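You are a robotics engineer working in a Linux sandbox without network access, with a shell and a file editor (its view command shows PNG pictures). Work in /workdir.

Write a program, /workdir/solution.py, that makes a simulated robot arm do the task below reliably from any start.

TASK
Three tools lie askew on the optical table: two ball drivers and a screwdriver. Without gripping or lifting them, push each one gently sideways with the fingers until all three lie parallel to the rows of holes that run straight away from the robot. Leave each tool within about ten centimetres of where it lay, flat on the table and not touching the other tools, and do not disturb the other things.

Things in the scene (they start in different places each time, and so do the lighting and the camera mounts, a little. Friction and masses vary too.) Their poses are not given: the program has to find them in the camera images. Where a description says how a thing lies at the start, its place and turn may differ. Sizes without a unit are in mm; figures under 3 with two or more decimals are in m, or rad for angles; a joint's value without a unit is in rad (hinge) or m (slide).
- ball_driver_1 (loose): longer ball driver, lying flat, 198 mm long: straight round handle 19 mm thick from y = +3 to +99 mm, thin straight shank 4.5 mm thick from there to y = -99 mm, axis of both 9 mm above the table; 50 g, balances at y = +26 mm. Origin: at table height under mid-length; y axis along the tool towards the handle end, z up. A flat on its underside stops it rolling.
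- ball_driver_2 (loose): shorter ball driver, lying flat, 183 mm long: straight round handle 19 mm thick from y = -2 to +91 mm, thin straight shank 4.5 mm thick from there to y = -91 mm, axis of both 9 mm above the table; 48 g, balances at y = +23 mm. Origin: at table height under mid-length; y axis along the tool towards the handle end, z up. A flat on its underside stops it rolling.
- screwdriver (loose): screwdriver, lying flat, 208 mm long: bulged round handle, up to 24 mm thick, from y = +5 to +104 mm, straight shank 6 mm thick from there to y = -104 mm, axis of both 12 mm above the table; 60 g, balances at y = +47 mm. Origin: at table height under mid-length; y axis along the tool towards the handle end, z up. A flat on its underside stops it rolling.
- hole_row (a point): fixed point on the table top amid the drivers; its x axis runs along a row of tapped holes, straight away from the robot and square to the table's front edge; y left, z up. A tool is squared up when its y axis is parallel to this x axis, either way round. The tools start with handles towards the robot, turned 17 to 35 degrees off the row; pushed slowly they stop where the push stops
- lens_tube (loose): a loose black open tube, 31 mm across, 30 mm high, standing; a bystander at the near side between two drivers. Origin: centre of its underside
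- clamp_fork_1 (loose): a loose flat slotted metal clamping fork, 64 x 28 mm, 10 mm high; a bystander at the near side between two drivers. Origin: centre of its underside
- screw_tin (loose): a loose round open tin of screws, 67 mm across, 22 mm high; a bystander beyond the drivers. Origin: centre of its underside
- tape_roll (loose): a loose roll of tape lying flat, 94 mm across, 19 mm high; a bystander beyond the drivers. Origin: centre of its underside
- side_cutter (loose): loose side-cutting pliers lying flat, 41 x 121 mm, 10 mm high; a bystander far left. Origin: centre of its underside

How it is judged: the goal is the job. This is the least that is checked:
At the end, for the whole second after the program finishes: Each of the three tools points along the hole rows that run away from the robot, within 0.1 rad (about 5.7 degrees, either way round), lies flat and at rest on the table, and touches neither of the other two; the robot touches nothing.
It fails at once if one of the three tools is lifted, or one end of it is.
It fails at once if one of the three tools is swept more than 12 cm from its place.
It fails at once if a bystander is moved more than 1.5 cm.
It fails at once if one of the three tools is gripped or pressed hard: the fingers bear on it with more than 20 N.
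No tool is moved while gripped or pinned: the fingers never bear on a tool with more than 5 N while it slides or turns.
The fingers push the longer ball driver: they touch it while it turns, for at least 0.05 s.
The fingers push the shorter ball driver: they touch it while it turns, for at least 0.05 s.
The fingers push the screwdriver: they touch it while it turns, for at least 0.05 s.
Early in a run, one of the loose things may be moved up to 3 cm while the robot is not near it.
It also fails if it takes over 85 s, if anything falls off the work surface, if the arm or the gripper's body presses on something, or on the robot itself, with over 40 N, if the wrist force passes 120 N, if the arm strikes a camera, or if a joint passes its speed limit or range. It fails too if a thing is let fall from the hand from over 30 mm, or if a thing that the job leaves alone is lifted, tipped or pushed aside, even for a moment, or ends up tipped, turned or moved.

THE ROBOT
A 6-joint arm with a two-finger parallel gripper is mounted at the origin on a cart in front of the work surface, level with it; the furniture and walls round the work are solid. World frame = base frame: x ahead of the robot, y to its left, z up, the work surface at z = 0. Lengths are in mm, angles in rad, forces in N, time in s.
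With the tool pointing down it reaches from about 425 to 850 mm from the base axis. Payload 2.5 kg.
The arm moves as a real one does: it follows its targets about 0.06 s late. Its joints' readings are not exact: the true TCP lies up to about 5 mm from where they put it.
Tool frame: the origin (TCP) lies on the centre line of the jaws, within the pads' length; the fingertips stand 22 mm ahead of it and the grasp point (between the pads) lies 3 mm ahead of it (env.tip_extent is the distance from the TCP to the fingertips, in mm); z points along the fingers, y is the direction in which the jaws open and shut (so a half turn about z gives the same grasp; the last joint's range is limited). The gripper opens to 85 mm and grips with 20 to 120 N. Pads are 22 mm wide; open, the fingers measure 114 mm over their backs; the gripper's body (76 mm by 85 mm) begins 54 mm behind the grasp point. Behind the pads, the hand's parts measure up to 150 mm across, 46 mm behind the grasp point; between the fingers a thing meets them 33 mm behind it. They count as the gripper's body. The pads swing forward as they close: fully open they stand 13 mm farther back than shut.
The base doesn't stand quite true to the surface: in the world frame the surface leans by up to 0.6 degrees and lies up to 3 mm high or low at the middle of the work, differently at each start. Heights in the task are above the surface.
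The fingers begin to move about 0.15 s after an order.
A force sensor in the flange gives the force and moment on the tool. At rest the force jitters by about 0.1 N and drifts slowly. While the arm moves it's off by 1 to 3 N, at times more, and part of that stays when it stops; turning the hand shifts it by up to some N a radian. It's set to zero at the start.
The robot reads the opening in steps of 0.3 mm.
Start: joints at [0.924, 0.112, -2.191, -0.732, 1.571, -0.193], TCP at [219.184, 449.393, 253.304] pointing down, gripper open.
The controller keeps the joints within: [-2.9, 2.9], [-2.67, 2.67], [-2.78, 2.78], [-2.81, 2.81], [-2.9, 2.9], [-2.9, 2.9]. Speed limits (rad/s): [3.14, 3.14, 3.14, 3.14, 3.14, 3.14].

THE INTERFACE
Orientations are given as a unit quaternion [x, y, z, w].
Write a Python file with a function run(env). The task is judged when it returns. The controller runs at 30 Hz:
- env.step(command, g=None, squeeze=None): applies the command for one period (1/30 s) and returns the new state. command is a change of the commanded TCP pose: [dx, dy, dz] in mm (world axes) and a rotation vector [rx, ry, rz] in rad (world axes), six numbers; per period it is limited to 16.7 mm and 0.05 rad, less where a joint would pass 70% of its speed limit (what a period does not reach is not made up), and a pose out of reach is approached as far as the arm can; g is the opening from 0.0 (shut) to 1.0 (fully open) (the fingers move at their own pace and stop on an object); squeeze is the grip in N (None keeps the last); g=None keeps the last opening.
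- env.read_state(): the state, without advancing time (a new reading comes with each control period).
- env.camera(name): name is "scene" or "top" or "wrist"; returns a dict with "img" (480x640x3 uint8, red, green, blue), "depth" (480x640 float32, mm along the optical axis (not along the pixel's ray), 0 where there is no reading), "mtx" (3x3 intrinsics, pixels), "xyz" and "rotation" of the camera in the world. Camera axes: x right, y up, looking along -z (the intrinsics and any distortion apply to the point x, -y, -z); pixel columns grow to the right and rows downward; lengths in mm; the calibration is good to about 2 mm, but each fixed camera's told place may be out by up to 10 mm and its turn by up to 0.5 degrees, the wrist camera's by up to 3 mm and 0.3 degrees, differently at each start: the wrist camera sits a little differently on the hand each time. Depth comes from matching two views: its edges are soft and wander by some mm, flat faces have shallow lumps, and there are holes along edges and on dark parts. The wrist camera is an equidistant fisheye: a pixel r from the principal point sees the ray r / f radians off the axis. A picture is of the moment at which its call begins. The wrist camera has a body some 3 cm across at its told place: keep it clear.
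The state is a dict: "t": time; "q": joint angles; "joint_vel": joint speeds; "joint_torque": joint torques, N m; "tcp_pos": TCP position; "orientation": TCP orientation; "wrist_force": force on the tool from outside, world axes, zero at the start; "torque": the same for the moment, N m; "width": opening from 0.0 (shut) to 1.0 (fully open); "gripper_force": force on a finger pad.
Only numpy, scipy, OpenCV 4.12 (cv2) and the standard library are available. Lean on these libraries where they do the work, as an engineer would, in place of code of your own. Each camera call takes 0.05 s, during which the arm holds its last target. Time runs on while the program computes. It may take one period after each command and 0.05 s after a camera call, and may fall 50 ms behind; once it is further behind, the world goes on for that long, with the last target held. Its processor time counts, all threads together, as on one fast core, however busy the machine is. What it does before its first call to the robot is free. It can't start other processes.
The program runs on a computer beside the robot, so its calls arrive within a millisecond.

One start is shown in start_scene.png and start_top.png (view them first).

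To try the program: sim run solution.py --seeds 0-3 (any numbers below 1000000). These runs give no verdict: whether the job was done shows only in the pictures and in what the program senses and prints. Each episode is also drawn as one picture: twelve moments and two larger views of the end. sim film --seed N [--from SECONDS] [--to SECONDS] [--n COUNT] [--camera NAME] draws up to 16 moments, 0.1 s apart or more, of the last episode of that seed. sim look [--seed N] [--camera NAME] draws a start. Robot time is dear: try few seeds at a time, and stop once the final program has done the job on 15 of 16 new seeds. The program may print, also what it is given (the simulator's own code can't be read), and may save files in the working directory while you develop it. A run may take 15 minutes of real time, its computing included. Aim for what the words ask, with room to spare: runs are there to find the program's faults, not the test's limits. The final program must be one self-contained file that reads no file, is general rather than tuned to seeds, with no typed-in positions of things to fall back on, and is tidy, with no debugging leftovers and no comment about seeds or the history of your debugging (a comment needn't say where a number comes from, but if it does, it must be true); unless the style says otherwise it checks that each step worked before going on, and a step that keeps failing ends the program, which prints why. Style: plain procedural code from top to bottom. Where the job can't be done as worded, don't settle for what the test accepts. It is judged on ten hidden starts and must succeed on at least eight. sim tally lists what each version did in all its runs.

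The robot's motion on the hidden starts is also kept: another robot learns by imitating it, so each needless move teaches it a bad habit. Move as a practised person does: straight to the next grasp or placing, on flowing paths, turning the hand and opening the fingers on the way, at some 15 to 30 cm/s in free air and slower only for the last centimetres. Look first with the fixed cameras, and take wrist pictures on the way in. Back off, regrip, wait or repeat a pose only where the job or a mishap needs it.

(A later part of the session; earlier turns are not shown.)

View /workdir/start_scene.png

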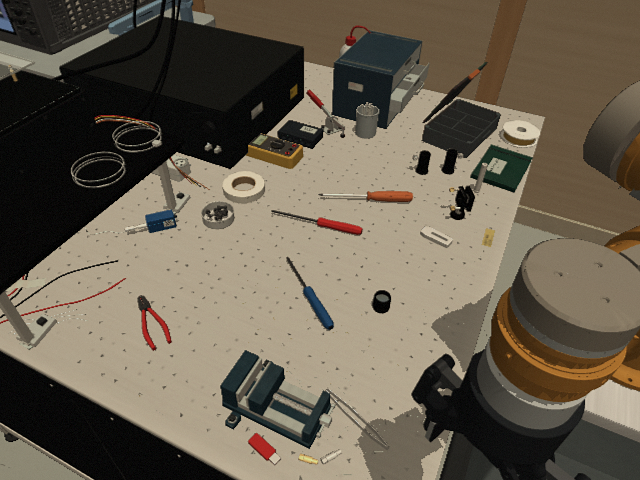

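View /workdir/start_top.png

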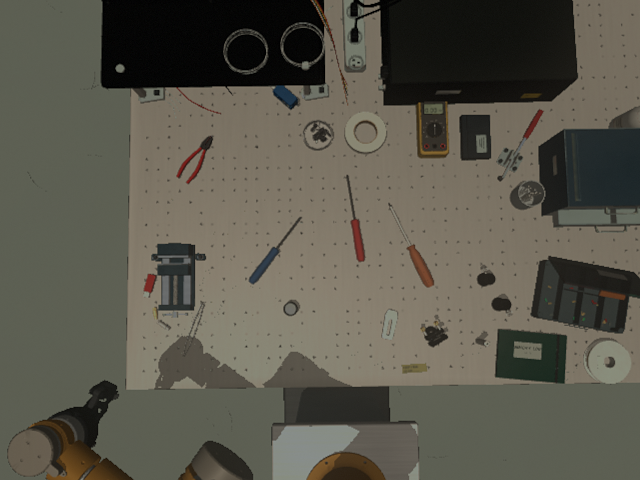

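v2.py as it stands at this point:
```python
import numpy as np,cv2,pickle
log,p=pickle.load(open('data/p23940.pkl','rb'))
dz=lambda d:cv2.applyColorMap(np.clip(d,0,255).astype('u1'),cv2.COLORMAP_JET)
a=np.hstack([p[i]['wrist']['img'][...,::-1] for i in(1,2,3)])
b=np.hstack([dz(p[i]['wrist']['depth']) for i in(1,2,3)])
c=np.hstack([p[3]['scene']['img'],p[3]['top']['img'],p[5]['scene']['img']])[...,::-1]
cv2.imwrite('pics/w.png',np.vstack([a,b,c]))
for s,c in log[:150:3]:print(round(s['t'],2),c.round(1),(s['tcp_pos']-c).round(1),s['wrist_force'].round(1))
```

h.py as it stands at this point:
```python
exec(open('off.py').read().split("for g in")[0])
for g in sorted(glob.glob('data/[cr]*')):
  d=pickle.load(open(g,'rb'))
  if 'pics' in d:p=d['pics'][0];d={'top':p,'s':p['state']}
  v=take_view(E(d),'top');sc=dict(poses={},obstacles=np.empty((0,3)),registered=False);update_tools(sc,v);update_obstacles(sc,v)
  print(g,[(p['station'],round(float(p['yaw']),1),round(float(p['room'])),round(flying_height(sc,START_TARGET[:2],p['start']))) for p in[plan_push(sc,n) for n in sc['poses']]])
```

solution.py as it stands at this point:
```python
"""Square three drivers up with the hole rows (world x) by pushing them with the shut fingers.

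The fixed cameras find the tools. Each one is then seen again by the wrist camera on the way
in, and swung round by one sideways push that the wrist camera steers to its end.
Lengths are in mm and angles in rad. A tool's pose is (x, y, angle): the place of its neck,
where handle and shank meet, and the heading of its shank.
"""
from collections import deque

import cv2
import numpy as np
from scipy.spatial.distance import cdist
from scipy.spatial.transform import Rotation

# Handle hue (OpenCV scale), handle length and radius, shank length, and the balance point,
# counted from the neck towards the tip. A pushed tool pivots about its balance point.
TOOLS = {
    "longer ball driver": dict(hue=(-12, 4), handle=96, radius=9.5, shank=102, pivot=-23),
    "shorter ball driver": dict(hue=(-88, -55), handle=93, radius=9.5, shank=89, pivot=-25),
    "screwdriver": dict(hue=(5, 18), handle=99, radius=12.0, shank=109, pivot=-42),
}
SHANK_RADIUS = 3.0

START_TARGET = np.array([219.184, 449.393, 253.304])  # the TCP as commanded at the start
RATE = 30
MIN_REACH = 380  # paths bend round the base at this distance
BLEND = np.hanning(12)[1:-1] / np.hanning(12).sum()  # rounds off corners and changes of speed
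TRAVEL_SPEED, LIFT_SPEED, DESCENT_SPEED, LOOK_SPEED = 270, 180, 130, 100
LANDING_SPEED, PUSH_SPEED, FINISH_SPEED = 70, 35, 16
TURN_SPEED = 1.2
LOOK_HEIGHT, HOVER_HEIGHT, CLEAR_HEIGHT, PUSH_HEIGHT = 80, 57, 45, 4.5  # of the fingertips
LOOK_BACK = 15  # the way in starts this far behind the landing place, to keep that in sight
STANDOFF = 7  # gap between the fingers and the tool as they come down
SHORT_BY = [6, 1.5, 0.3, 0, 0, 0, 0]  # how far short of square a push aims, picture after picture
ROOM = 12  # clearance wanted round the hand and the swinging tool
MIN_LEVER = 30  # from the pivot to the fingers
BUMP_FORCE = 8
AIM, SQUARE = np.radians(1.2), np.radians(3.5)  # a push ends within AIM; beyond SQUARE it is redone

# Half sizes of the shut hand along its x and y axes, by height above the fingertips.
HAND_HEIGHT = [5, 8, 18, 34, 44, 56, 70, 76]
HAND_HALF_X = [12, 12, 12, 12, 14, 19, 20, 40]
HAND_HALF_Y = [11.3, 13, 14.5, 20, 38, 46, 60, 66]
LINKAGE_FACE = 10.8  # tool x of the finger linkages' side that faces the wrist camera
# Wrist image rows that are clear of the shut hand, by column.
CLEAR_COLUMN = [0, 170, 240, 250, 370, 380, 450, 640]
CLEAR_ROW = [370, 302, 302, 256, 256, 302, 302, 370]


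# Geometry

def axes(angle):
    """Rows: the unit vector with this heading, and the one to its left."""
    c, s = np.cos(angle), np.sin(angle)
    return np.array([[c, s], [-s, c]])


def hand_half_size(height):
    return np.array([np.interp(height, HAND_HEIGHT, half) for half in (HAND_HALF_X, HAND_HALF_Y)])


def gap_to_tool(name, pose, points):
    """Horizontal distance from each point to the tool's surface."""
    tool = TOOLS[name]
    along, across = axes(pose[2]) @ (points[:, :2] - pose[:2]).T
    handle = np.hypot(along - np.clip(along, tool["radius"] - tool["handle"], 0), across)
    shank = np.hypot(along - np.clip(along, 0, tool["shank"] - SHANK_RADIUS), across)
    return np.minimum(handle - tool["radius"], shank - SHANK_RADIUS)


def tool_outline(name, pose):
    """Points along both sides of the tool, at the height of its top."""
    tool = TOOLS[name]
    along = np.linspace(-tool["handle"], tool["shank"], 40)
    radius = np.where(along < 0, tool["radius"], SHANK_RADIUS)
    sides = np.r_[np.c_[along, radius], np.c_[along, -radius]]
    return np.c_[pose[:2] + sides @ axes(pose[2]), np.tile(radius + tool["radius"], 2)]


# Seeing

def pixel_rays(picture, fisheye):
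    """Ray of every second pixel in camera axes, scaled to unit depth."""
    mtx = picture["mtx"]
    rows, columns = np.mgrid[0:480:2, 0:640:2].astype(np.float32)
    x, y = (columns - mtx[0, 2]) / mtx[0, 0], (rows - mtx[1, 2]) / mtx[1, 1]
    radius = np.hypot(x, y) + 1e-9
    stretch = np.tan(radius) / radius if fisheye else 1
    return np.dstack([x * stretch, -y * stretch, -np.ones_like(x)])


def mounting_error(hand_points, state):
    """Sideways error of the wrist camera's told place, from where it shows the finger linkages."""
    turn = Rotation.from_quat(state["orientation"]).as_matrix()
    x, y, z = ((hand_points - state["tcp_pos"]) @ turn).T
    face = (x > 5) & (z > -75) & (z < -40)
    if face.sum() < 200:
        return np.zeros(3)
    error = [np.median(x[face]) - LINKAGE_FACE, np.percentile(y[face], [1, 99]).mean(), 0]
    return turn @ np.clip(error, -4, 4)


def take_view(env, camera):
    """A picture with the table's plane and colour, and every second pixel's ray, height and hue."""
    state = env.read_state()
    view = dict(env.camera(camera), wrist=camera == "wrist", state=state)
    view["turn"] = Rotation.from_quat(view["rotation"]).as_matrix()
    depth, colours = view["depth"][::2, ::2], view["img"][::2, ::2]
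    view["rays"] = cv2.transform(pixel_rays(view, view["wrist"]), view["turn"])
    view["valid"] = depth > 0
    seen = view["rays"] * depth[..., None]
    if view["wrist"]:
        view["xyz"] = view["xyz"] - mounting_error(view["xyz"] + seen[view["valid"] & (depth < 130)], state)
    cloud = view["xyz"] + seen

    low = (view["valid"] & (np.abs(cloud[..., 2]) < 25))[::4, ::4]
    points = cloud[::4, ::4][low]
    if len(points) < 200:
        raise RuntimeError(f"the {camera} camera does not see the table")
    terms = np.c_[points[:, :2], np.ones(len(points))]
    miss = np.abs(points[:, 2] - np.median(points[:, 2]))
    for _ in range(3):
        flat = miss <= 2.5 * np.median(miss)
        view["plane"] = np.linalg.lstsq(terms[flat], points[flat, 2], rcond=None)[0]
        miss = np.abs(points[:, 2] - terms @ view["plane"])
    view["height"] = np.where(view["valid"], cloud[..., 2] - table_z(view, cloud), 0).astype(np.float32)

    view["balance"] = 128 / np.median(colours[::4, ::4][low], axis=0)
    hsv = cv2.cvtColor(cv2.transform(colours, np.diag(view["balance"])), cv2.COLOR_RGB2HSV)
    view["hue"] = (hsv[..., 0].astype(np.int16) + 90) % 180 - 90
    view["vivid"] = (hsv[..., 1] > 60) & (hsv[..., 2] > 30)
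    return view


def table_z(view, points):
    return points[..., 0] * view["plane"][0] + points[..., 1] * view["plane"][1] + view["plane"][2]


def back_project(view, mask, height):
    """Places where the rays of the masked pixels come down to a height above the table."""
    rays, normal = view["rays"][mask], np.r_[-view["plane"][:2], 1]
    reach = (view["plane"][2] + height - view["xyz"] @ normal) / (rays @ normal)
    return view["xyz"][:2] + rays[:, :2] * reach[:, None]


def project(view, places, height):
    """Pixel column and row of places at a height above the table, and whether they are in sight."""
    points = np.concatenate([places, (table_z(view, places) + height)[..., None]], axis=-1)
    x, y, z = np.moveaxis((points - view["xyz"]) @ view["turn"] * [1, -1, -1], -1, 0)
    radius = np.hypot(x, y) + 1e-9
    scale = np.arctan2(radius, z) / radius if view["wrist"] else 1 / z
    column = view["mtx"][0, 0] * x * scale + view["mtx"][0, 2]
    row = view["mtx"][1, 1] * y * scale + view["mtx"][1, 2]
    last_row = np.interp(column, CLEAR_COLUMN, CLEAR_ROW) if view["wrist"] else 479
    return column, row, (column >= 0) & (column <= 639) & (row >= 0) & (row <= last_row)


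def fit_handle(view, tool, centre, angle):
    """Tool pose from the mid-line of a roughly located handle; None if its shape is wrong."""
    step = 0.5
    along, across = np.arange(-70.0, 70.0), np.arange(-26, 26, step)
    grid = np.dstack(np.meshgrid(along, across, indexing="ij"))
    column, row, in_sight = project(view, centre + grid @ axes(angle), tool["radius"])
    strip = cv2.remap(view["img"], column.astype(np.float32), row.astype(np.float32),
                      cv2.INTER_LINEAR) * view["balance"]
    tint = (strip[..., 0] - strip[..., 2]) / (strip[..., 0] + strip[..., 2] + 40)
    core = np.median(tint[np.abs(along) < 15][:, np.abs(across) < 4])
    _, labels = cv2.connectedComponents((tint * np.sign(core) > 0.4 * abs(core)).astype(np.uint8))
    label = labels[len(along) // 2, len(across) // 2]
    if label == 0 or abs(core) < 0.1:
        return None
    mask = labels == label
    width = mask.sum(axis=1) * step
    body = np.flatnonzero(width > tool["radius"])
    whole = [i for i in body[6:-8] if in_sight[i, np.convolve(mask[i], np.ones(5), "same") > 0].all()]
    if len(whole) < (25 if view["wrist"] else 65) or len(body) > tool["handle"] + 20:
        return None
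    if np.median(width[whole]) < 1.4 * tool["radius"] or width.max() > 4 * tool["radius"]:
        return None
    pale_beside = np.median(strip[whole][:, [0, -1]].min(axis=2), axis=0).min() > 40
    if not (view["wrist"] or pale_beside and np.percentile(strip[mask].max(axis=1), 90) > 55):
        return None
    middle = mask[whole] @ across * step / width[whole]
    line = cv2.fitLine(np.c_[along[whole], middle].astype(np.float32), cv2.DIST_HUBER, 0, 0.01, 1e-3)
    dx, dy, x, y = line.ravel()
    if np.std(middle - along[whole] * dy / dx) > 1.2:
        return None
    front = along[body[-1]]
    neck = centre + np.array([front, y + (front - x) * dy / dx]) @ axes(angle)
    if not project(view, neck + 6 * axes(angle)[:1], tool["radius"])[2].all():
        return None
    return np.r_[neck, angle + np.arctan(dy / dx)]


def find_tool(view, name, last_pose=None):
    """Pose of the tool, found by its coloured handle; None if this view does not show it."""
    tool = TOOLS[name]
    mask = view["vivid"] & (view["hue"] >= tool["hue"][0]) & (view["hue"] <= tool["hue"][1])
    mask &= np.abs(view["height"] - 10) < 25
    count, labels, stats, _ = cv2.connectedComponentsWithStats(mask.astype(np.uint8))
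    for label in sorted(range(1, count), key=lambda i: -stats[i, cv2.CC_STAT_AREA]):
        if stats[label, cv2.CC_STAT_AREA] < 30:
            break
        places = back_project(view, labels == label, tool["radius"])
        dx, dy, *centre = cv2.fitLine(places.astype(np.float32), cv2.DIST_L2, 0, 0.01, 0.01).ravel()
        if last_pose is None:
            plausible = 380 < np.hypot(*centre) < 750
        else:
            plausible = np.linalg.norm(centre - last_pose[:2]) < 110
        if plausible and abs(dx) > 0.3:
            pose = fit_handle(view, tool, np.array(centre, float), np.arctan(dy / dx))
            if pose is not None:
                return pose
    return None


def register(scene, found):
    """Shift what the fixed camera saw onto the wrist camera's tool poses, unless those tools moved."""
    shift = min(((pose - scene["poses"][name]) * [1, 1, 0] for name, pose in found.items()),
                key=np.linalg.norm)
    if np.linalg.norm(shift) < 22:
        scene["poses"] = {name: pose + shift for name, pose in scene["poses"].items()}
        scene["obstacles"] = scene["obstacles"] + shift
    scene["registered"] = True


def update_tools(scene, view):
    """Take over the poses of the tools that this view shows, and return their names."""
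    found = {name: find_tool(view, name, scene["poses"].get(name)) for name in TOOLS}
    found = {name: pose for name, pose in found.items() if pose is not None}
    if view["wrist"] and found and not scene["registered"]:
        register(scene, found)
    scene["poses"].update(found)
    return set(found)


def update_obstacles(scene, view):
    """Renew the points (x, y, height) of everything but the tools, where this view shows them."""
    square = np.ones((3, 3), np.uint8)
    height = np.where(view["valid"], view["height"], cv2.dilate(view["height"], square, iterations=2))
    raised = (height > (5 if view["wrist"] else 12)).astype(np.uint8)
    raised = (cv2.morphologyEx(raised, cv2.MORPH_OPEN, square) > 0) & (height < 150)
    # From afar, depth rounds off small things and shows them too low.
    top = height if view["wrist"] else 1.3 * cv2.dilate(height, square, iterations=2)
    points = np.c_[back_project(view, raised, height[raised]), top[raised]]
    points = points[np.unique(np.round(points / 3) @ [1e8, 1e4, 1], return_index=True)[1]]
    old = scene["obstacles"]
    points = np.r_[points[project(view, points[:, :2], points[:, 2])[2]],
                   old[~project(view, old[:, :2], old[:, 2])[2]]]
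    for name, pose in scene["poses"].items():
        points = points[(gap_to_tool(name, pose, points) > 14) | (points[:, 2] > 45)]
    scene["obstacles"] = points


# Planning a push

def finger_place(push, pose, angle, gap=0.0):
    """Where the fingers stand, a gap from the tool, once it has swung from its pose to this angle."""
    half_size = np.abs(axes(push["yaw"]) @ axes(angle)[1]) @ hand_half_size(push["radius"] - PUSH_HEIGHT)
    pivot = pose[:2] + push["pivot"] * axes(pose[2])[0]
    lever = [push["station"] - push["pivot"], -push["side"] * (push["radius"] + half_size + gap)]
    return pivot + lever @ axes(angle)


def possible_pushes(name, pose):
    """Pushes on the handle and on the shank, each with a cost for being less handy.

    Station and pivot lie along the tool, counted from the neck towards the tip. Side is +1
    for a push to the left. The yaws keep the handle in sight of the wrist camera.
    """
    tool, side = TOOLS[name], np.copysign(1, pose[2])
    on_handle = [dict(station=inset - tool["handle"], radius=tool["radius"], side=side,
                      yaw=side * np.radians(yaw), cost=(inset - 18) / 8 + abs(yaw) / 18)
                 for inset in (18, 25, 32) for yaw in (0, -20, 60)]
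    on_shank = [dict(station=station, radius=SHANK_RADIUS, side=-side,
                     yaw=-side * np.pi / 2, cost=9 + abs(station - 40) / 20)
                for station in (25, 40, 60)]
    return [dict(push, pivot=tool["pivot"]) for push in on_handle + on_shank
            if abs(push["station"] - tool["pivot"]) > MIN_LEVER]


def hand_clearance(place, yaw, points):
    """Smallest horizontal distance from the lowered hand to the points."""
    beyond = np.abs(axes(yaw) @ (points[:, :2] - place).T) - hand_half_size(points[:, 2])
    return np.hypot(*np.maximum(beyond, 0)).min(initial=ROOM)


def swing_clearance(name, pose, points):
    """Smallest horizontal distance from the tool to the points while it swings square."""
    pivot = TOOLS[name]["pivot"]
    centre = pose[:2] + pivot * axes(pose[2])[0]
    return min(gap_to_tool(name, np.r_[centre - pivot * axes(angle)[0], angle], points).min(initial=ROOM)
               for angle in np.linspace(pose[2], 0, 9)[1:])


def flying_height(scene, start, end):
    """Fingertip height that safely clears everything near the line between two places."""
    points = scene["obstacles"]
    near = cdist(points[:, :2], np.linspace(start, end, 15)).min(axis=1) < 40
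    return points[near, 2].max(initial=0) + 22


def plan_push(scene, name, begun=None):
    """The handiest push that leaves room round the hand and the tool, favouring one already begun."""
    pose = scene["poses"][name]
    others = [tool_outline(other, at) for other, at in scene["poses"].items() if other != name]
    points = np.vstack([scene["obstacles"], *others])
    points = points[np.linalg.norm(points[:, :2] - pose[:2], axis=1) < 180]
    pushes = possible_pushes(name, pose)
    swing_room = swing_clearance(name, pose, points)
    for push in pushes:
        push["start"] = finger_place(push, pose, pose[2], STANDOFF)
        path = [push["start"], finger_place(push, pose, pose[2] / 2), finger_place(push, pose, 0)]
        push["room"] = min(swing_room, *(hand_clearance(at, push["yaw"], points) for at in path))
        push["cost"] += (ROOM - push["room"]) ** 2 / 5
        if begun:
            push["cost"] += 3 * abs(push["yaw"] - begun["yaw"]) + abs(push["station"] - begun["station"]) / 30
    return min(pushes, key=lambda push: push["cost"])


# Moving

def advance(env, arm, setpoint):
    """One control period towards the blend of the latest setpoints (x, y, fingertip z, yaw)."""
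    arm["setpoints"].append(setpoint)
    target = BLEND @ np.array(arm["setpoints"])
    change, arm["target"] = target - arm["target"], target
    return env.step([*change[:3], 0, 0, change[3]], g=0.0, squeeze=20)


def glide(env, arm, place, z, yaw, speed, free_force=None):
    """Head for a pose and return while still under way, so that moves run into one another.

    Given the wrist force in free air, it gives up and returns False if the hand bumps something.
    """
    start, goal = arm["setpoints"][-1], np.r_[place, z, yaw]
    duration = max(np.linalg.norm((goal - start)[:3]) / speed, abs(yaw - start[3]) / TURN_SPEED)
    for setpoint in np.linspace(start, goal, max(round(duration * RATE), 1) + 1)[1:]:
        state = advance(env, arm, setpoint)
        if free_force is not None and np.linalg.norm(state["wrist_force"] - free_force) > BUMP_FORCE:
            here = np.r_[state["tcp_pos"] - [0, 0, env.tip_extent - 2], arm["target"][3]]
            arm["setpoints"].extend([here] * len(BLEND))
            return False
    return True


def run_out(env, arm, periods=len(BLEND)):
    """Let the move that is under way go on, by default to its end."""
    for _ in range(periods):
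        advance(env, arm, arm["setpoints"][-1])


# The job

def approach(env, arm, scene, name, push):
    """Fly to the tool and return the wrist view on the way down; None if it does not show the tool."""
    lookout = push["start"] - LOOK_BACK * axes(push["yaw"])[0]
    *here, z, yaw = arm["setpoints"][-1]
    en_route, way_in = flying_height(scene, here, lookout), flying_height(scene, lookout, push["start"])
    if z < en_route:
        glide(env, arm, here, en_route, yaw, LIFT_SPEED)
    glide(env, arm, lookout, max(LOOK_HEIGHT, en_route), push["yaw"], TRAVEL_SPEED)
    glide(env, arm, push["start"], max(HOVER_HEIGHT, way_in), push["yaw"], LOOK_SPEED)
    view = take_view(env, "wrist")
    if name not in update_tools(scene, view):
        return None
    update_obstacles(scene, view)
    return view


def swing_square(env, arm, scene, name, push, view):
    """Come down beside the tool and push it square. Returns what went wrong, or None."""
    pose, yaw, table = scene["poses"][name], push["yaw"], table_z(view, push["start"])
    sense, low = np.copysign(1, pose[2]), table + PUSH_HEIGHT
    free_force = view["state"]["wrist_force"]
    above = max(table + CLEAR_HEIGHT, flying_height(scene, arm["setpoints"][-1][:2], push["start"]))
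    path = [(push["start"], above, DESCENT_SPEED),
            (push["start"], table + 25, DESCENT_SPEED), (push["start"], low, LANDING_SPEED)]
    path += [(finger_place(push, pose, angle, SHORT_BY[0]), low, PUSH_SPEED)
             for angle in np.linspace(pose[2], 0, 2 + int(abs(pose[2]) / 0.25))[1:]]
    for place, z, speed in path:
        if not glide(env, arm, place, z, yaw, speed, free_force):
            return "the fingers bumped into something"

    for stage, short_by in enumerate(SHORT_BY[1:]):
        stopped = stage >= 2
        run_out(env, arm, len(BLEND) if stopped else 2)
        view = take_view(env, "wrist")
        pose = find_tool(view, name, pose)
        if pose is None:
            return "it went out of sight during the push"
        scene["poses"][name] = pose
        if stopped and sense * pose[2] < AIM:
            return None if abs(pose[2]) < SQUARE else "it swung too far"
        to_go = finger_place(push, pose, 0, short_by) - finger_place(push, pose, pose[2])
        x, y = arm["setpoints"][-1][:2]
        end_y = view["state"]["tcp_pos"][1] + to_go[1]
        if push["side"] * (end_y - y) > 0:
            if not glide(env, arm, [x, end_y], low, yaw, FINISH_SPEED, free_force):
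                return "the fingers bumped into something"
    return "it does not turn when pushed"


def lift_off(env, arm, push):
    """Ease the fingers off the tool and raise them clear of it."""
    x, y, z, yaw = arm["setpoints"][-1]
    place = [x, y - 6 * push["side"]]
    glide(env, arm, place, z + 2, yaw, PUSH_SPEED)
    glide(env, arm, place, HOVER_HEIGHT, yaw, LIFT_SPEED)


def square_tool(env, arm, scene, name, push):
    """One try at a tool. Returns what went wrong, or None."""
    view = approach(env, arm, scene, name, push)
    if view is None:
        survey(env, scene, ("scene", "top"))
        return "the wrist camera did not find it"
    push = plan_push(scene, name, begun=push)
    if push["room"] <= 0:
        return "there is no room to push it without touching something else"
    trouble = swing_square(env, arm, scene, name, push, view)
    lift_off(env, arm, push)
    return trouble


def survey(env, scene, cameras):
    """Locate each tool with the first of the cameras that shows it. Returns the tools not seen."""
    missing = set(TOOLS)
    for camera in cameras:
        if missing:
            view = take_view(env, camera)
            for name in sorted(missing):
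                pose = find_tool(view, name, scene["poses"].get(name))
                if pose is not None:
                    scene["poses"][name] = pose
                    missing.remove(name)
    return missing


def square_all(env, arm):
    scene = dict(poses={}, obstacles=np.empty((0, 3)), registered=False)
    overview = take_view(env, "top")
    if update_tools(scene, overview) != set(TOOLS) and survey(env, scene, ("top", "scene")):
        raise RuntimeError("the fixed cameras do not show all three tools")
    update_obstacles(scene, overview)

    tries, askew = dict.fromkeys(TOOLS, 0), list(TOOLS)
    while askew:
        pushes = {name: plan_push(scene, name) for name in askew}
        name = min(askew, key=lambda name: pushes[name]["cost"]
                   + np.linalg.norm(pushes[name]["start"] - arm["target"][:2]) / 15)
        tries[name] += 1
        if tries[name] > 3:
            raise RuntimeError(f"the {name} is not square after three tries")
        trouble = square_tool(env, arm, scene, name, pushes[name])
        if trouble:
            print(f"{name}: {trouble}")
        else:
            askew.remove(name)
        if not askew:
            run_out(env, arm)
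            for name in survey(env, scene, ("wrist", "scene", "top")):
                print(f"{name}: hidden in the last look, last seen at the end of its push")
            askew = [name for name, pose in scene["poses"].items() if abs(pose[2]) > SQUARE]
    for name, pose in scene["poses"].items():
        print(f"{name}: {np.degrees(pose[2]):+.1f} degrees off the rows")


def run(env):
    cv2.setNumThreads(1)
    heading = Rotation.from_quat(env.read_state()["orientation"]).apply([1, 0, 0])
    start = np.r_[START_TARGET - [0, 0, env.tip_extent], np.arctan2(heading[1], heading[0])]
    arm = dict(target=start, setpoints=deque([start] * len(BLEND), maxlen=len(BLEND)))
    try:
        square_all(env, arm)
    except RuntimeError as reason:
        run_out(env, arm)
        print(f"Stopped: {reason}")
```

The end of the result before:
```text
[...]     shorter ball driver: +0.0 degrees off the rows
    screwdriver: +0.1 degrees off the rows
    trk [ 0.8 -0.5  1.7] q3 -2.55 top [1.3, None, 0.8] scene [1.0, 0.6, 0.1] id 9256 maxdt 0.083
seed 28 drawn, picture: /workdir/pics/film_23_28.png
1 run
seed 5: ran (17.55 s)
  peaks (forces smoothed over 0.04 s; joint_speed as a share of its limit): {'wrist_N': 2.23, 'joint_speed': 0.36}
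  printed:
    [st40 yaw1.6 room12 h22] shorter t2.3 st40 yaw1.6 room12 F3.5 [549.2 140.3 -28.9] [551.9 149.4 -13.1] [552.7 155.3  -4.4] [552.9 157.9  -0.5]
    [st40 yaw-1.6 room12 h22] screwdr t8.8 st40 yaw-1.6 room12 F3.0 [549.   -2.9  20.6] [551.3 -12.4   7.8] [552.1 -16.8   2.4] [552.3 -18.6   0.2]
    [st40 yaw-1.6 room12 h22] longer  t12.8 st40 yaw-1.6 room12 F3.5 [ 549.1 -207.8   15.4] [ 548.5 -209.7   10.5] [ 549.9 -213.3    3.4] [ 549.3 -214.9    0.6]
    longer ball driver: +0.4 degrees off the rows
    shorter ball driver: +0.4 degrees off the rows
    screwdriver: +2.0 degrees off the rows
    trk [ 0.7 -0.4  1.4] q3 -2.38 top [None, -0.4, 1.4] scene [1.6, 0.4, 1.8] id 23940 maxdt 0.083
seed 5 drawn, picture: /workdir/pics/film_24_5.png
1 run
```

```bash
cd /workdir; python3 - <<'E'
s=open('solution.py').read()
def r(a,b):
    global s
    assert a in s,a
    s=s.replace(a,b)
r("at the height of its top.","at the height of its axis.")
r('np.tile(radius + tool["radius"], 2)','np.full(len(sides), tool["radius"])')
r('''    target = BLEND @ np.array(arm["setpoints"])
''','''    target = BLEND @ np.array(arm["setpoints"])
    target[:2] *= max(1, MIN_REACH / np.linalg.norm(target[:2]))
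''')
r('''def pixel_rays(picture, fisheye):''','''@lru_cache
def pixel_rays(intrinsics, fisheye):''')
r('''    mtx = picture["mtx"]
''','''    mtx = np.reshape(intrinsics, (3, 3))
''')
r('pixel_rays(view, view["wrist"])','pixel_rays(tuple(view["mtx"].flat), view["wrist"])')
r("import deque\n","import deque\nfrom functools import lru_cache\n")
r("def update_obstacles(scene, view):","def update_obstacles(scene, view, found):")
r('''    old = scene["obstacles"]
''','''    for name in set(TOOLS) - found:  # low points near its last place may be the tool itself, shifted
        points = points[(gap_to_tool(name, scene["poses"][name], points) > 45) | (points[:, 2] > 26)]
    old = scene["obstacles"]
''')
r('''    if name not in update_tools(scene, view):
        return None
    update_obstacles(scene, view)
''','''    found = update_tools(scene, view)
    if name not in found:
        return None
    update_obstacles(scene, view, found)
''')
r("update_obstacles(scene, overview)","update_obstacles(scene, overview, set(TOOLS))")
open('solution.py','w').write(s)
E
cat > sheet.py <<'E'
exec(open('off.py').read().split("for g in")[0])
import os,sys
o=[]
for g in sorted(glob.glob('data/r*'),key=os.path.getmtime)[-8:]:
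  G=pickle.load(open(g,'rb'));a=G['pics'][0]['img'].astype('f4');b=G['top'].astype('f4')
  c=lambda x:(lambda y:y*150/np.median(y,axis=(0,1)))(x[100:370,150:530])
  i=np.ascontiguousarray(np.clip(.35*c(a)+.65*c(b),0,255).astype('u1')[...,::-1]);i=cv2.resize(i,None,fx=1.6,fy=1.6);cv2.putText(i,g[6:-4],(5,20),0,.7,(0,0,0),2);o.append(i)
o+=[o[0]*0]*(9-len(o))
cv2.imwrite('pics/w.png',np.vstack([np.hstack(o[i:i+3]) for i in(0,3,6)]))
E
rm data/r*; cat solution.py tail.py > dbg.py; sim run dbg.py --seeds 100-107 | grep -v drawn; python3 sheet.py
```

View /workdir/pics/w.png

```text
seed 100: ran (14.62 s)
  peaks (forces smoothed over 0.04 s; joint_speed as a share of its limit): {'wrist_N': 2.45, 'joint_speed': 0.23}
  printed:
    [st-61 yaw-0.0 room11 h105] shorter t1.9 st-61 yaw-0.0 room12 F3.8 [592.3 203.  -16.6] [591.9 202.6 -15.6] [592.9 206.3  -6.1] [593.9 207.7  -0.8]
    [st-81 yaw0.0 room12 h22] screwdr t6.2 st-81 yaw0.0 room12 F3.5 [555.  -41.3  26.5] [557.2 -48.8  14.2] [558.5 -57.8   3. ] [558.9 -60.9  -0.7]
    [st-78 yaw0.0 room12 h22] longer  t9.8 st-78 yaw0.0 room12 F5.2 [ 565.5 -160.    24.7] [ 564.6 -164.1   11.2] [ 565.1 -167.8    2.7] [ 565.3 -169.3   -0.4]
    longer ball driver: -0.4 degrees off the rows
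    shorter ball driver: -0.4 degrees off the rows
    screwdriver: -0.7 degrees off the rows
    trk [ 1.2 -0.6  2.1] q3 -2.36 top [None, 0.5, 0.5] scene [-0.0, -0.5, -0.7] id 23662 maxdt 0.083
seed 101: ran (20.55 s)
  peaks (forces smoothed over 0.04 s; joint_speed as a share of its limit): {'wrist_N': 2.38, 'joint_speed': 0.3}
  printed:
    [st-81 yaw0.0 room12 h508] screwdr t7.7 st-81 yaw0.0 room12 F3.0 [535.4 135.9  18.4] [536.2 133.2  14.2] [537.  124.8   3. ] [537.4 122.1  -0.2]
    [st-75 yaw-0.0 room12 h22] shorter t10.8 st-75 yaw-0.0 room12 F3.2 [488.4  10.5 -34.7] [488.5  20.  -11.9] [488.7  23.7  -3.4] [488.9  24.8   0. ]
    [st-78 yaw0.0 room12 h22] longer  t15.7 st-71 yaw0.0 room10 F5.0 [ 586.3 -256.2   26.1] [ 587.  -257.7   11.4] [ 587.2 -261.5    2.7] [ 587.3 -265.5    0.5]
    longer ball driver: +0.2 degrees off the rows
    shorter ball driver: +1.1 degrees off the rows
    screwdriver: +0.4 degrees off the rows
    trk [ 1.1 -0.7  2.2] q3 -2.59 top [None, 0.6, 0.3] scene [0.5, 1.1, 0.2] id 12416 maxdt 0.083
seed 102: ran (13.72 s)
  peaks (forces smoothed over 0.04 s; joint_speed as a share of its limit): {'wrist_N': 2.2, 'joint_speed': 0.3}
  printed:
    [st-81 yaw0.0 room12 h58] screwdr t1.9 st-81 yaw0.0 room12 F3.7 [483.1 138.3  10.6] [483.5 138.6  10.5] [484.  136.    6.7] [483.6 129.8  -1.2]
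    [st-78 yaw0.0 room12 h58] longer  t5.3 st-78 yaw0.0 room12 F4.3 [511.1 -25.2  21.4] [511.  -30.6   8.8] [510.7 -33.3   2.8] [510.9 -34.4  -0.1]
    [st-75 yaw-0.0 room12 h22] shorter t9.0 st-75 yaw-0.0 room12 F4.4 [ 613.9 -226.5  -25.5] [ 614.3 -219.7   -9.7] [ 614.6 -216.5   -3.2] [ 614.  -215.3   -0.4]
    longer ball driver: +0.4 degrees off the rows
    shorter ball driver: -0.2 degrees off the rows
    screwdriver: -0.5 degrees off the rows
    trk [ 0.6 -0.5  1.5] q3 -2.65 top [0.5, None, -0.3] scene [0.5, 0.2, -0.6] id 54438 maxdt 0.083
seed 103: ran (15.32 s)
  peaks (forces smoothed over 0.04 s; joint_speed as a share of its limit): {'wrist_N': 2.8, 'joint_speed': 0.28}
  printed:
    [st-75 yaw-0.0 room12 h71] shorter t1.9 st-75 yaw-0.0 room9 F4.3 [595.4 142.5 -37.5] [598.6 153.9 -10.8] [598.3 157.5  -2.7] [598.8 158.9  -0.1]
    [st-74 yaw0.0 room12 h22] screwdr t6.2 st-74 yaw0.0 room12 F2.4 [516.   58.5  39.3] [523.5  39.6  12.8] [523.5  32.3   4. ] [523.9  29.4   0.1]
    [st-78 yaw0.0 room12 h31] longer  t10.6 st-78 yaw0.0 room12 F5.3 [ 576.1 -214.7   22. ] [ 577.3 -219.3   10.2] [ 577.3 -222.8    2.7] [ 577.6 -224.2   -0.1]
    longer ball driver: -0.2 degrees off the rows
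    shorter ball driver: +0.6 degrees off the rows
    screwdriver: +0.5 degrees off the rows
    trk [ 1.2 -0.7  2.3] q3 -2.49 top [None, 0.4, 1.1] scene [0.7, 0.7, 0.4] id 25917 maxdt 0.083
seed 104: ran (14.05 s)
  peaks (forces smoothed over 0.04 s; joint_speed as a share of its limit): {'wrist_N': 2.25, 'joint_speed': 0.23}
  printed:
    [st-78 yaw0.0 room12 h22] longer  t1.9 st-78 yaw0.0 room12 F3.7 [558.6 179.6  20.5] [557.8 175.   10. ] [557.8 172.1   2.9] [558.1 170.8  -0. ]
    [st-81 yaw0.0 room12 h22] screwdr t5.7 st-81 yaw0.0 room12 F3.4 [569.1  36.6  40. ] [577.2  15.3  10.8] [578.2   9.3   3.2] [578.4   6.7  -0. ]
    [st-75 yaw-0.0 room12 h22] shorter t9.3 st-75 yaw-0.0 room12 F3.1 [ 534.7 -157.   -25.1] [ 533.6 -150.2  -10.8] [ 533.7 -146.6   -3.1] [ 534.2 -145.4   -0.3]
    longer ball driver: +0.5 degrees off the rows
    shorter ball driver: -0.3 degrees off the rows
    screwdriver: +0.3 degrees off the rows
    trk [ 0.8 -0.5  1.7] q3 -2.48 top [0.9, None, 1.0] scene [0.4, -0.2, 0.1] id 27726 maxdt 0.083
seed 105: ran (20.05 s)
  peaks (forces smoothed over 0.04 s; joint_speed as a share of its limit): {'wrist_N': 2.41, 'joint_speed': 0.44}
  printed:
    [st-68 yaw-1.0 room12 h442] shorter t6.9 st-68 yaw-1.0 room12 F3.1 [588.5 213.7 -24.5] [587.9 214.8 -20.1] [590.  219.4  -7.8] [590.7 222.   -0.8]
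    [st-78 yaw0.0 room12 h22] longer  t11.6 st-78 yaw0.0 room12 F3.6 [519.1 -53.3  15.7] [518.8 -53.4  12.5] [519.4 -57.8   2.3] [519.5 -59.2  -0.2]
    [st-81 yaw0.0 room12 h22] screwdr t15.2 st-81 yaw0.0 room12 F4.3 [ 566.4 -172.8   42.1] [ 574.8 -193.8   12.4] [ 576.2 -201.7    3.2] [ 575.5 -204.    -0.5]
    longer ball driver: -0.1 degrees off the rows
    shorter ball driver: -0.5 degrees off the rows
    screwdriver: -0.7 degrees off the rows
    trk [ 1.2 -0.7  2.3] q3 -2.50 top [-0.2, -1.1, None] scene [0.4, -0.6, -0.8] id 42156 maxdt 0.083
seed 106: ran (14.78 s)
  peaks (forces smoothed over 0.04 s; joint_speed as a share of its limit): {'wrist_N': 2.35, 'joint_speed': 0.22}
  printed:
    [st-75 yaw-0.0 room12 h101] shorter t2.2 st-75 yaw-0.0 room12 F3.9 [648.8 160.  -32.8] [649.8 169.9 -11.2] [651.  173.7  -2.7] [651.2 174.5  -0.5]
    [st-81 yaw0.0 room12 h30] screwdr t6.3 st-81 yaw0.0 room12 F5.0 [636.2  22.4  14.3] [636.5  22.7  14.1] [637.3  14.4   3.7] [637.7  11.3  -0.3]
    [st-78 yaw0.0 room12 h22] longer  t10.1 st-78 yaw0.0 room12 F4.1 [ 531.2 -188.1   20.7] [ 532.1 -191.6   10.8] [ 532.3 -195.3    2.7] [ 531.6 -196.4    0. ]
    longer ball driver: +0.2 degrees off the rows
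    shorter ball driver: +0.5 degrees off the rows
    screwdriver: +0.2 degrees off the rows
    trk [ 1.1 -0.7  2.2] q3 -2.30 top [None, 0.1, 0.2] scene [0.8, 0.5, 0.2] id 4468 maxdt 0.083
seed 107: ran (19.45 s)
  peaks (forces smoothed over 0.04 s; joint_speed as a share of its limit): {'wrist_N': 2.32, 'joint_speed': 0.33}
  printed:
    [st-81 yaw0.0 room12 h436] screwdr t6.5 st-81 yaw0.0 room12 F3.8 [536.2 185.2  19.4] [537.2 178.2  10.8] [537.9 171.9   3.3] [537.2 169.2  -0.4]
    [st-75 yaw-0.0 room12 h22] shorter t9.8 st-75 yaw-0.0 room12 F3.5 [554.9 -45.3 -21.5] [553.9 -39.8 -10.2] [553.7 -37.1  -2.9] [554.8 -36.   -0.5]
    [st40 yaw-1.6 room12 h22] longer  t14.1 st40 yaw-1.6 room12 F3.5 [ 505.7 -234.5   29.6] [ 510.6 -241.5   11.9] [ 510.7 -246.     3.5] [ 510.5 -247.9    0.3]
    longer ball driver: +0.3 degrees off the rows
    shorter ball driver: -0.1 degrees off the rows
    screwdriver: -0.1 degrees off the rows
    trk [ 0.6 -0.6  1.5] q3 -2.41 top [None, -0.4, -0.0] scene [1.0, -0.1, -0.1] id 26851 maxdt 0.083
8 run
```

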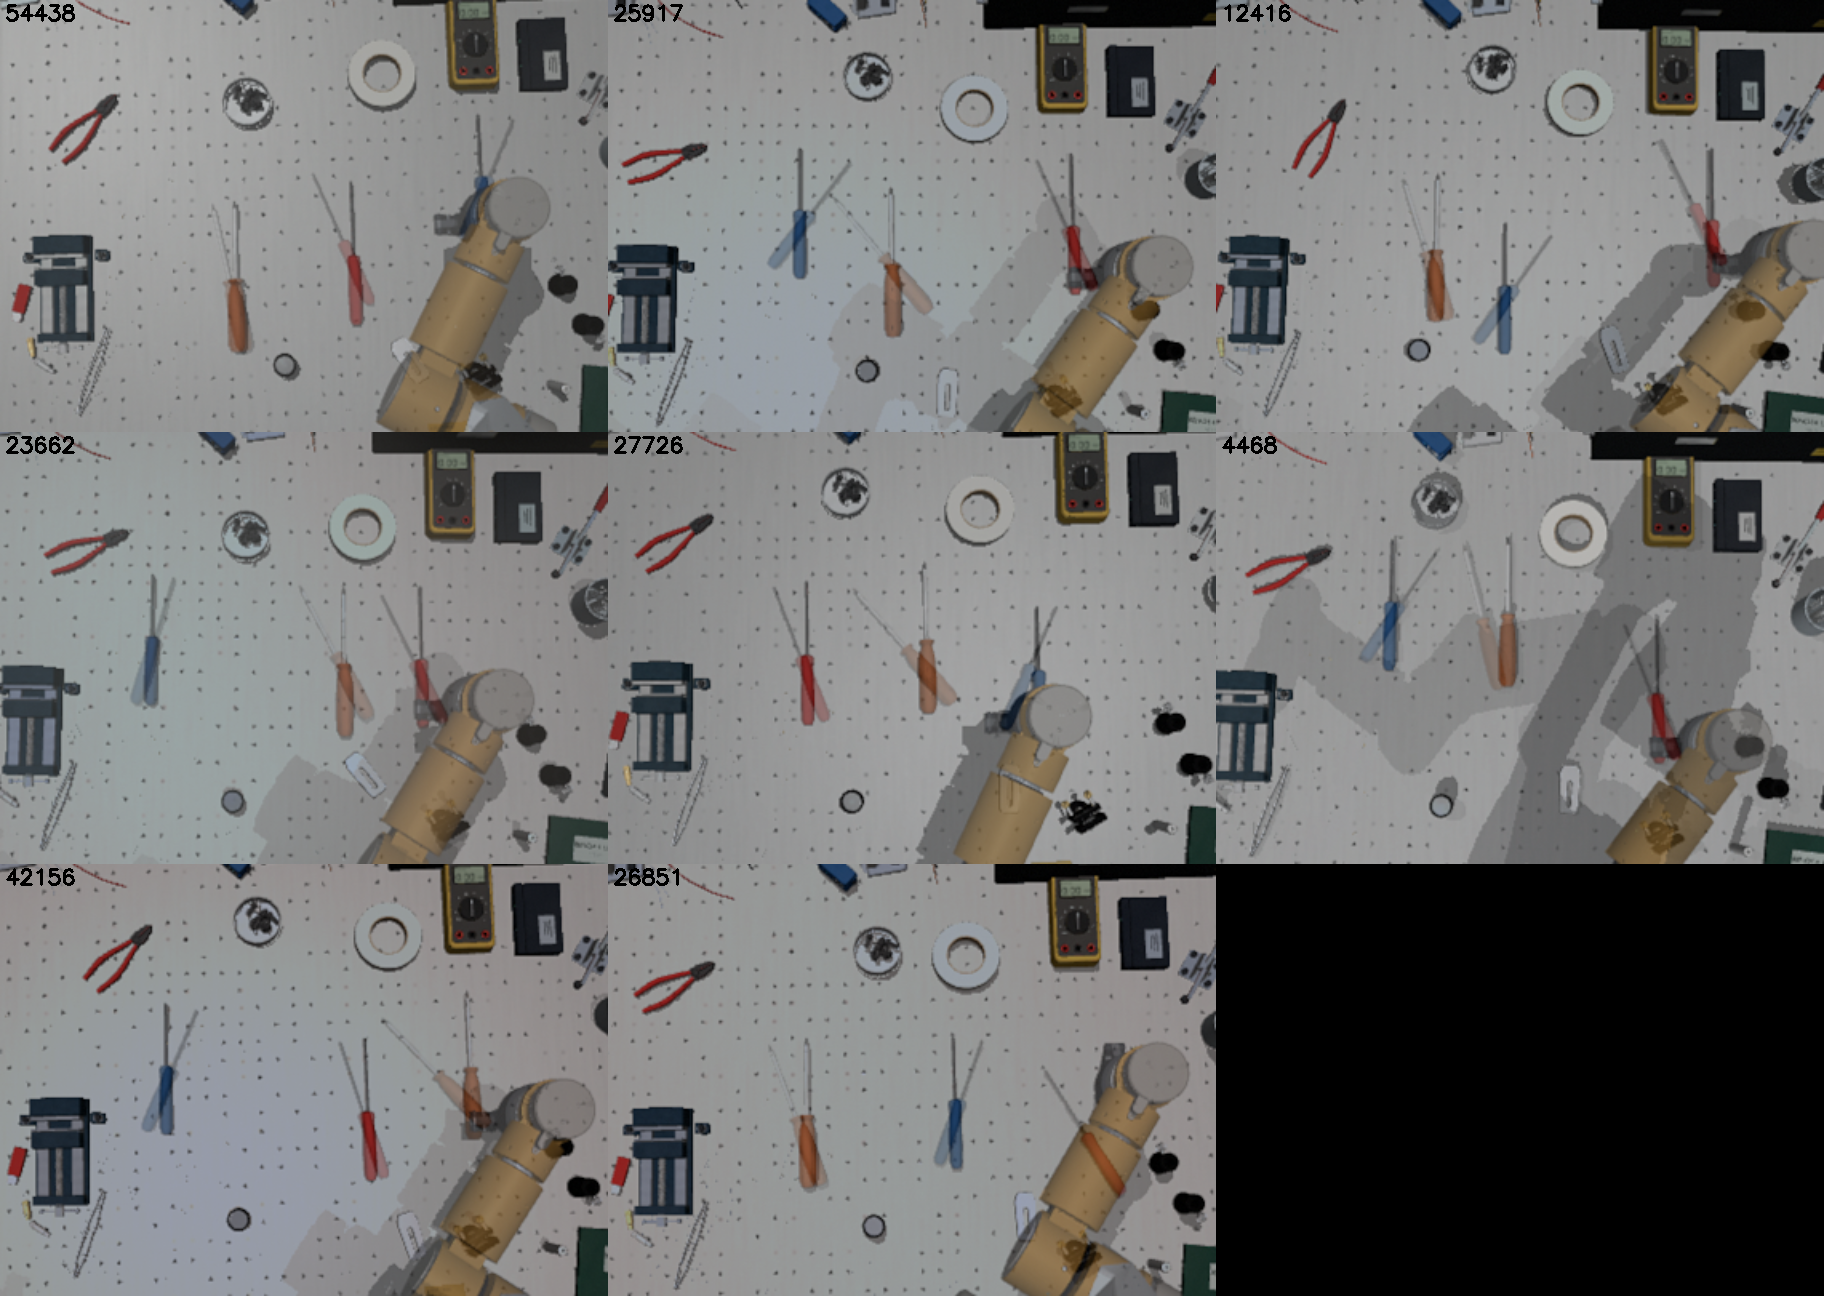

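```bash
cd /workdir; python3 - <<'E'
s=open('solution.py').read()
def r(a,b):
    global s
    assert a in s,a
    s=s.replace(a,b)
r('''    raised = (height > (5 if view["wrist"] else 12)).astype(np.uint8)
    raised = (cv2.morphologyEx(raised, cv2.MORPH_OPEN, square) > 0) & (height < 150)
''','')
r('''    points = np.c_[back_project(view, raised, height[raised]), top[raised]]
''','''    raised = (height > (5 if view["wrist"] else 12)).astype(np.uint8)
    raised = (cv2.morphologyEx(raised, cv2.MORPH_OPEN, square) > 0) & (top < 150)
    points = np.c_[back_project(view, raised, height[raised]), top[raised]]
    if not view["wrist"]:  # leave out the robot's own hand
        points = points[np.linalg.norm(points[:, :2] - view["state"]["tcp_pos"][:2], axis=1) > 150]
''')
open('solution.py','w').write(s)
E
sed -i 's/update_obstacles(sc,v)/update_obstacles(sc,v,set(TOOLS))/' h.py; python3 h.py; sed -n '1,50p;275,450p' solution.py
```

```text
data/c23940.pkl [(-78, 1.0, 12, 71), (-75, -0.0, 12, 69), (-81, 0.0, 12, 50)]
data/c32366.pkl [(-71, 0.0, 12, 52), (-75, -0.0, 12, 22), (-81, 0.0, 12, 22)]
data/c36026.pkl [(-78, 0.0, 12, 53), (-75, -0.0, 12, 53), (-81, 0.0, 12, 22)]
data/c39051.pkl [(-78, 0.0, 12, 59), (-75, -0.0, 7, 57), (-74, -0.3, 10, 22)]
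data/c39461.pkl [(-78, 0.0, 12, 57), (-75, -0.0, 12, 76), (-81, 0.0, 12, 57)]
data/c50404.pkl [(-78, 0.0, 12, 55), (-61, -0.0, 11, 22), (-81, 0.0, 12, 22)]
data/c55848.pkl [(40, -1.6, 12, 93), (-68, -0.0, 12, 22), (-74, 1.0, 12, 69)]
data/c56082.pkl [(-78, 0.0, 12, 54), (-75, -0.0, 12, 54), (-81, 0.0, 12, 48)]
data/r12416.pkl [(-78, 0.0, 12, 51), (-61, 0.3, 8, 53), (-81, 0.0, 12, 53)]
data/r23662.pkl [(-78, 0.0, 12, 54), (-61, -0.0, 11, 105), (-81, 0.0, 12, 54)]
data/r25917.pkl [(-78, 0.0, 12, 58), (-75, -0.0, 12, 71), (-81, 0.0, 11, 55)]
data/r26851.pkl [(40, -1.6, 12, 54), (-75, -0.0, 12, 22), (-81, 0.0, 12, 22)]
data/r27726.pkl [(-78, 0.0, 12, 22), (-75, -0.0, 12, 53), (-81, 0.0, 12, 22)]
data/r42156.pkl [(-78, 0.0, 12, 58), (-68, -1.0, 12, 100), (-81, 0.0, 12, 58)]
data/r4468.pkl [(-78, 0.0, 11, 55), (-75, -0.0, 12, 101), (-81, 0.0, 12, 22)]
data/r54438.pkl [(-78, 0.0, 12, 58), (-75, -0.0, 12, 22), (-81, 0.0, 12, 58)]
"""Square three drivers up with the hole rows (world x) by pushing them with the shut fingers.

The fixed cameras find the tools. Each one is then seen again by the wrist camera on the way
in, and swung round by one sideways push that the wrist camera steers to its end.
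Lengths are in mm and angles in rad. A tool's pose is (x, y, angle): the place of its neck,
where handle and shank meet, and the heading of its shank.
"""
from collections import deque
from functools import lru_cache

import cv2
import numpy as np
from scipy.spatial.distance import cdist
from scipy.spatial.transform import Rotation

# Handle hue (OpenCV scale), handle length and radius, shank length, and the balance point,
# counted from the neck towards the tip. A pushed tool pivots about its balance point.
TOOLS = {
    "longer ball driver": dict(hue=(-12, 4), handle=96, radius=9.5, shank=102, pivot=-23),
    "shorter ball driver": dict(hue=(-88, -55), handle=93, radius=9.5, shank=89, pivot=-25),
    "screwdriver": dict(hue=(5, 18), handle=99, radius=12.0, shank=109, pivot=-42),
}
SHANK_RADIUS = 3.0

START_TARGET = np.array([219.184, 449.393, 253.304])  # the TCP as commanded at the start
RATE = 30
MIN_REACH = 380  # paths bend round the base at this distance
BLEND = np.hanning(12)[1:-1] / np.hanning(12).sum()  # rounds off corners and changes of speed
TRAVEL_SPEED, LIFT_SPEED, DESCENT_SPEED, LOOK_SPEED = 270, 180, 130, 100
LANDING_SPEED, PUSH_SPEED, FINISH_SPEED = 70, 35, 16
TURN_SPEED = 1.2
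LOOK_HEIGHT, HOVER_HEIGHT, CLEAR_HEIGHT, PUSH_HEIGHT = 80, 57, 45, 4.5  # of the fingertips
LOOK_BACK = 15  # the way in starts this far behind the landing place, to keep that in sight
STANDOFF = 7  # gap between the fingers and the tool as they come down
SHORT_BY = [6, 1.5, 0.3, 0, 0, 0, 0]  # how far short of square a push aims, picture after picture
ROOM = 12  # clearance wanted round the hand and the swinging tool
MIN_LEVER = 30  # from the pivot to the fingers
BUMP_FORCE = 8
AIM, SQUARE = np.radians(1.2), np.radians(3.5)  # a push ends within AIM; beyond SQUARE it is redone

# Half sizes of the shut hand along its x and y axes, by height above the fingertips.
HAND_HEIGHT = [5, 8, 18, 34, 44, 56, 70, 76]
HAND_HALF_X = [12, 12, 12, 12, 14, 19, 20, 40]
HAND_HALF_Y = [11.3, 13, 14.5, 20, 38, 46, 60, 66]
LINKAGE_FACE = 10.8  # tool x of the finger linkages' side that faces the wrist camera
# Wrist image rows that are clear of the shut hand, by column.
CLEAR_COLUMN = [0, 170, 240, 250, 370, 380, 450, 640]
CLEAR_ROW = [370, 302, 302, 256, 256, 302, 302, 370]


    for a push to the left. The yaws keep the handle in sight of the wrist camera.
    """
    tool, side = TOOLS[name], np.copysign(1, pose[2])
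    on_handle = [dict(station=inset - tool["handle"], radius=tool["radius"], side=side,
                      yaw=side * np.radians(yaw), cost=(inset - 18) / 8 + abs(yaw) / 18)
                 for inset in (18, 25, 32) for yaw in (0, -20, 60)]
    on_shank = [dict(station=station, radius=SHANK_RADIUS, side=-side,
                     yaw=-side * np.pi / 2, cost=9 + abs(station - 40) / 20)
                for station in (25, 40, 60)]
    return [dict(push, pivot=tool["pivot"]) for push in on_handle + on_shank
            if abs(push["station"] - tool["pivot"]) > MIN_LEVER]


def hand_clearance(place, yaw, points):
    """Smallest horizontal distance from the lowered hand to the points."""
    beyond = np.abs(axes(yaw) @ (points[:, :2] - place).T) - hand_half_size(points[:, 2])
    return np.hypot(*np.maximum(beyond, 0)).min(initial=ROOM)


def swing_clearance(name, pose, points):
    """Smallest horizontal distance from the tool to the points while it swings square."""
    pivot = TOOLS[name]["pivot"]
    centre = pose[:2] + pivot * axes(pose[2])[0]
    return min(gap_to_tool(name, np.r_[centre - pivot * axes(angle)[0], angle], points).min(initial=ROOM)
               for angle in np.linspace(pose[2], 0, 9)[1:])


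def flying_height(scene, start, end):
    """Fingertip height that safely clears everything near the line between two places."""
    points = scene["obstacles"]
    near = cdist(points[:, :2], np.linspace(start, end, 15)).min(axis=1) < 40
    return points[near, 2].max(initial=0) + 22


def plan_push(scene, name, begun=None):
    """The handiest push that leaves room round the hand and the tool, favouring one already begun."""
    pose = scene["poses"][name]
    others = [tool_outline(other, at) for other, at in scene["poses"].items() if other != name]
    points = np.vstack([scene["obstacles"], *others])
    points = points[np.linalg.norm(points[:, :2] - pose[:2], axis=1) < 180]
    pushes = possible_pushes(name, pose)
    swing_room = swing_clearance(name, pose, points)
    for push in pushes:
        push["start"] = finger_place(push, pose, pose[2], STANDOFF)
        path = [push["start"], finger_place(push, pose, pose[2] / 2), finger_place(push, pose, 0)]
        push["room"] = min(swing_room, *(hand_clearance(at, push["yaw"], points) for at in path))
        push["cost"] += (ROOM - push["room"]) ** 2 / 5
        if begun:
            push["cost"] += 3 * abs(push["yaw"] - begun["yaw"]) + abs(push["station"] - begun["station"]) / 30
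    return min(pushes, key=lambda push: push["cost"])


# Moving

def advance(env, arm, setpoint):
    """One control period towards the blend of the latest setpoints (x, y, fingertip z, yaw)."""
    arm["setpoints"].append(setpoint)
    target = BLEND @ np.array(arm["setpoints"])
    target[:2] *= max(1, MIN_REACH / np.linalg.norm(target[:2]))
    change, arm["target"] = target - arm["target"], target
    return env.step([*change[:3], 0, 0, change[3]], g=0.0, squeeze=20)


def glide(env, arm, place, z, yaw, speed, free_force=None):
    """Head for a pose and return while still under way, so that moves run into one another.

    Given the wrist force in free air, it gives up and returns False if the hand bumps something.
    """
    start, goal = arm["setpoints"][-1], np.r_[place, z, yaw]
    duration = max(np.linalg.norm((goal - start)[:3]) / speed, abs(yaw - start[3]) / TURN_SPEED)
    for setpoint in np.linspace(start, goal, max(round(duration * RATE), 1) + 1)[1:]:
        state = advance(env, arm, setpoint)
        if free_force is not None and np.linalg.norm(state["wrist_force"] - free_force) > BUMP_FORCE:
            here = np.r_[state["tcp_pos"] - [0, 0, env.tip_extent - 2], arm["target"][3]]
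            arm["setpoints"].extend([here] * len(BLEND))
            return False
    return True


def run_out(env, arm, periods=len(BLEND)):
    """Let the move that is under way go on, by default to its end."""
    for _ in range(periods):
        advance(env, arm, arm["setpoints"][-1])


# The job

def approach(env, arm, scene, name, push):
    """Fly to the tool and return the wrist view on the way down; None if it does not show the tool."""
    lookout = push["start"] - LOOK_BACK * axes(push["yaw"])[0]
    *here, z, yaw = arm["setpoints"][-1]
    en_route, way_in = flying_height(scene, here, lookout), flying_height(scene, lookout, push["start"])
    if z < en_route:
        glide(env, arm, here, en_route, yaw, LIFT_SPEED)
    glide(env, arm, lookout, max(LOOK_HEIGHT, en_route), push["yaw"], TRAVEL_SPEED)
    glide(env, arm, push["start"], max(HOVER_HEIGHT, way_in), push["yaw"], LOOK_SPEED)
    view = take_view(env, "wrist")
    found = update_tools(scene, view)
    if name not in found:
        return None
    update_obstacles(scene, view, found)
    return view


def swing_square(env, arm, scene, name, push, view):
    """Come down beside the tool and push it square. Returns what went wrong, or None."""
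    pose, yaw, table = scene["poses"][name], push["yaw"], table_z(view, push["start"])
    sense, low = np.copysign(1, pose[2]), table + PUSH_HEIGHT
    free_force = view["state"]["wrist_force"]
    above = max(table + CLEAR_HEIGHT, flying_height(scene, arm["setpoints"][-1][:2], push["start"]))
    path = [(push["start"], above, DESCENT_SPEED),
            (push["start"], table + 25, DESCENT_SPEED), (push["start"], low, LANDING_SPEED)]
    path += [(finger_place(push, pose, angle, SHORT_BY[0]), low, PUSH_SPEED)
             for angle in np.linspace(pose[2], 0, 2 + int(abs(pose[2]) / 0.25))[1:]]
    for place, z, speed in path:
        if not glide(env, arm, place, z, yaw, speed, free_force):
            return "the fingers bumped into something"

    for stage, short_by in enumerate(SHORT_BY[1:]):
        stopped = stage >= 2
        run_out(env, arm, len(BLEND) if stopped else 2)
        view = take_view(env, "wrist")
        pose = find_tool(view, name, pose)
        if pose is None:
            return "it went out of sight during the push"
        scene["poses"][name] = pose
        if stopped and sense * pose[2] < AIM:
            return None if abs(pose[2]) < SQUARE else "it swung too far"
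        to_go = finger_place(push, pose, 0, short_by) - finger_place(push, pose, pose[2])
        x, y = arm["setpoints"][-1][:2]
        end_y = view["state"]["tcp_pos"][1] + to_go[1]
        if push["side"] * (end_y - y) > 0:
            if not glide(env, arm, [x, end_y], low, yaw, FINISH_SPEED, free_force):
                return "the fingers bumped into something"
    return "it does not turn when pushed"


def lift_off(env, arm, push):
    """Ease the fingers off the tool and raise them clear of it."""
    x, y, z, yaw = arm["setpoints"][-1]
    place = [x, y - 6 * push["side"]]
    glide(env, arm, place, z + 2, yaw, PUSH_SPEED)
    glide(env, arm, place, HOVER_HEIGHT, yaw, LIFT_SPEED)


def square_tool(env, arm, scene, name, push):
    """One try at a tool. Returns what went wrong, or None."""
    view = approach(env, arm, scene, name, push)
    if view is None:
        survey(env, scene, ("scene", "top"))
        return "the wrist camera did not find it"
    push = plan_push(scene, name, begun=push)
    if push["room"] <= 0:
        return "there is no room to push it without touching something else"
    trouble = swing_square(env, arm, scene, name, push, view)
    lift_off(env, arm, push)
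    return trouble


def survey(env, scene, cameras):
    """Locate each tool with the first of the cameras that shows it. Returns the tools not seen."""
    missing = set(TOOLS)
    for camera in cameras:
        if missing:
            view = take_view(env, camera)
            for name in sorted(missing):
                pose = find_tool(view, name, scene["poses"].get(name))
                if pose is not None:
                    scene["poses"][name] = pose
                    missing.remove(name)
    return missing


def square_all(env, arm):
    scene = dict(poses={}, obstacles=np.empty((0, 3)), registered=False)
    overview = take_view(env, "top")
```

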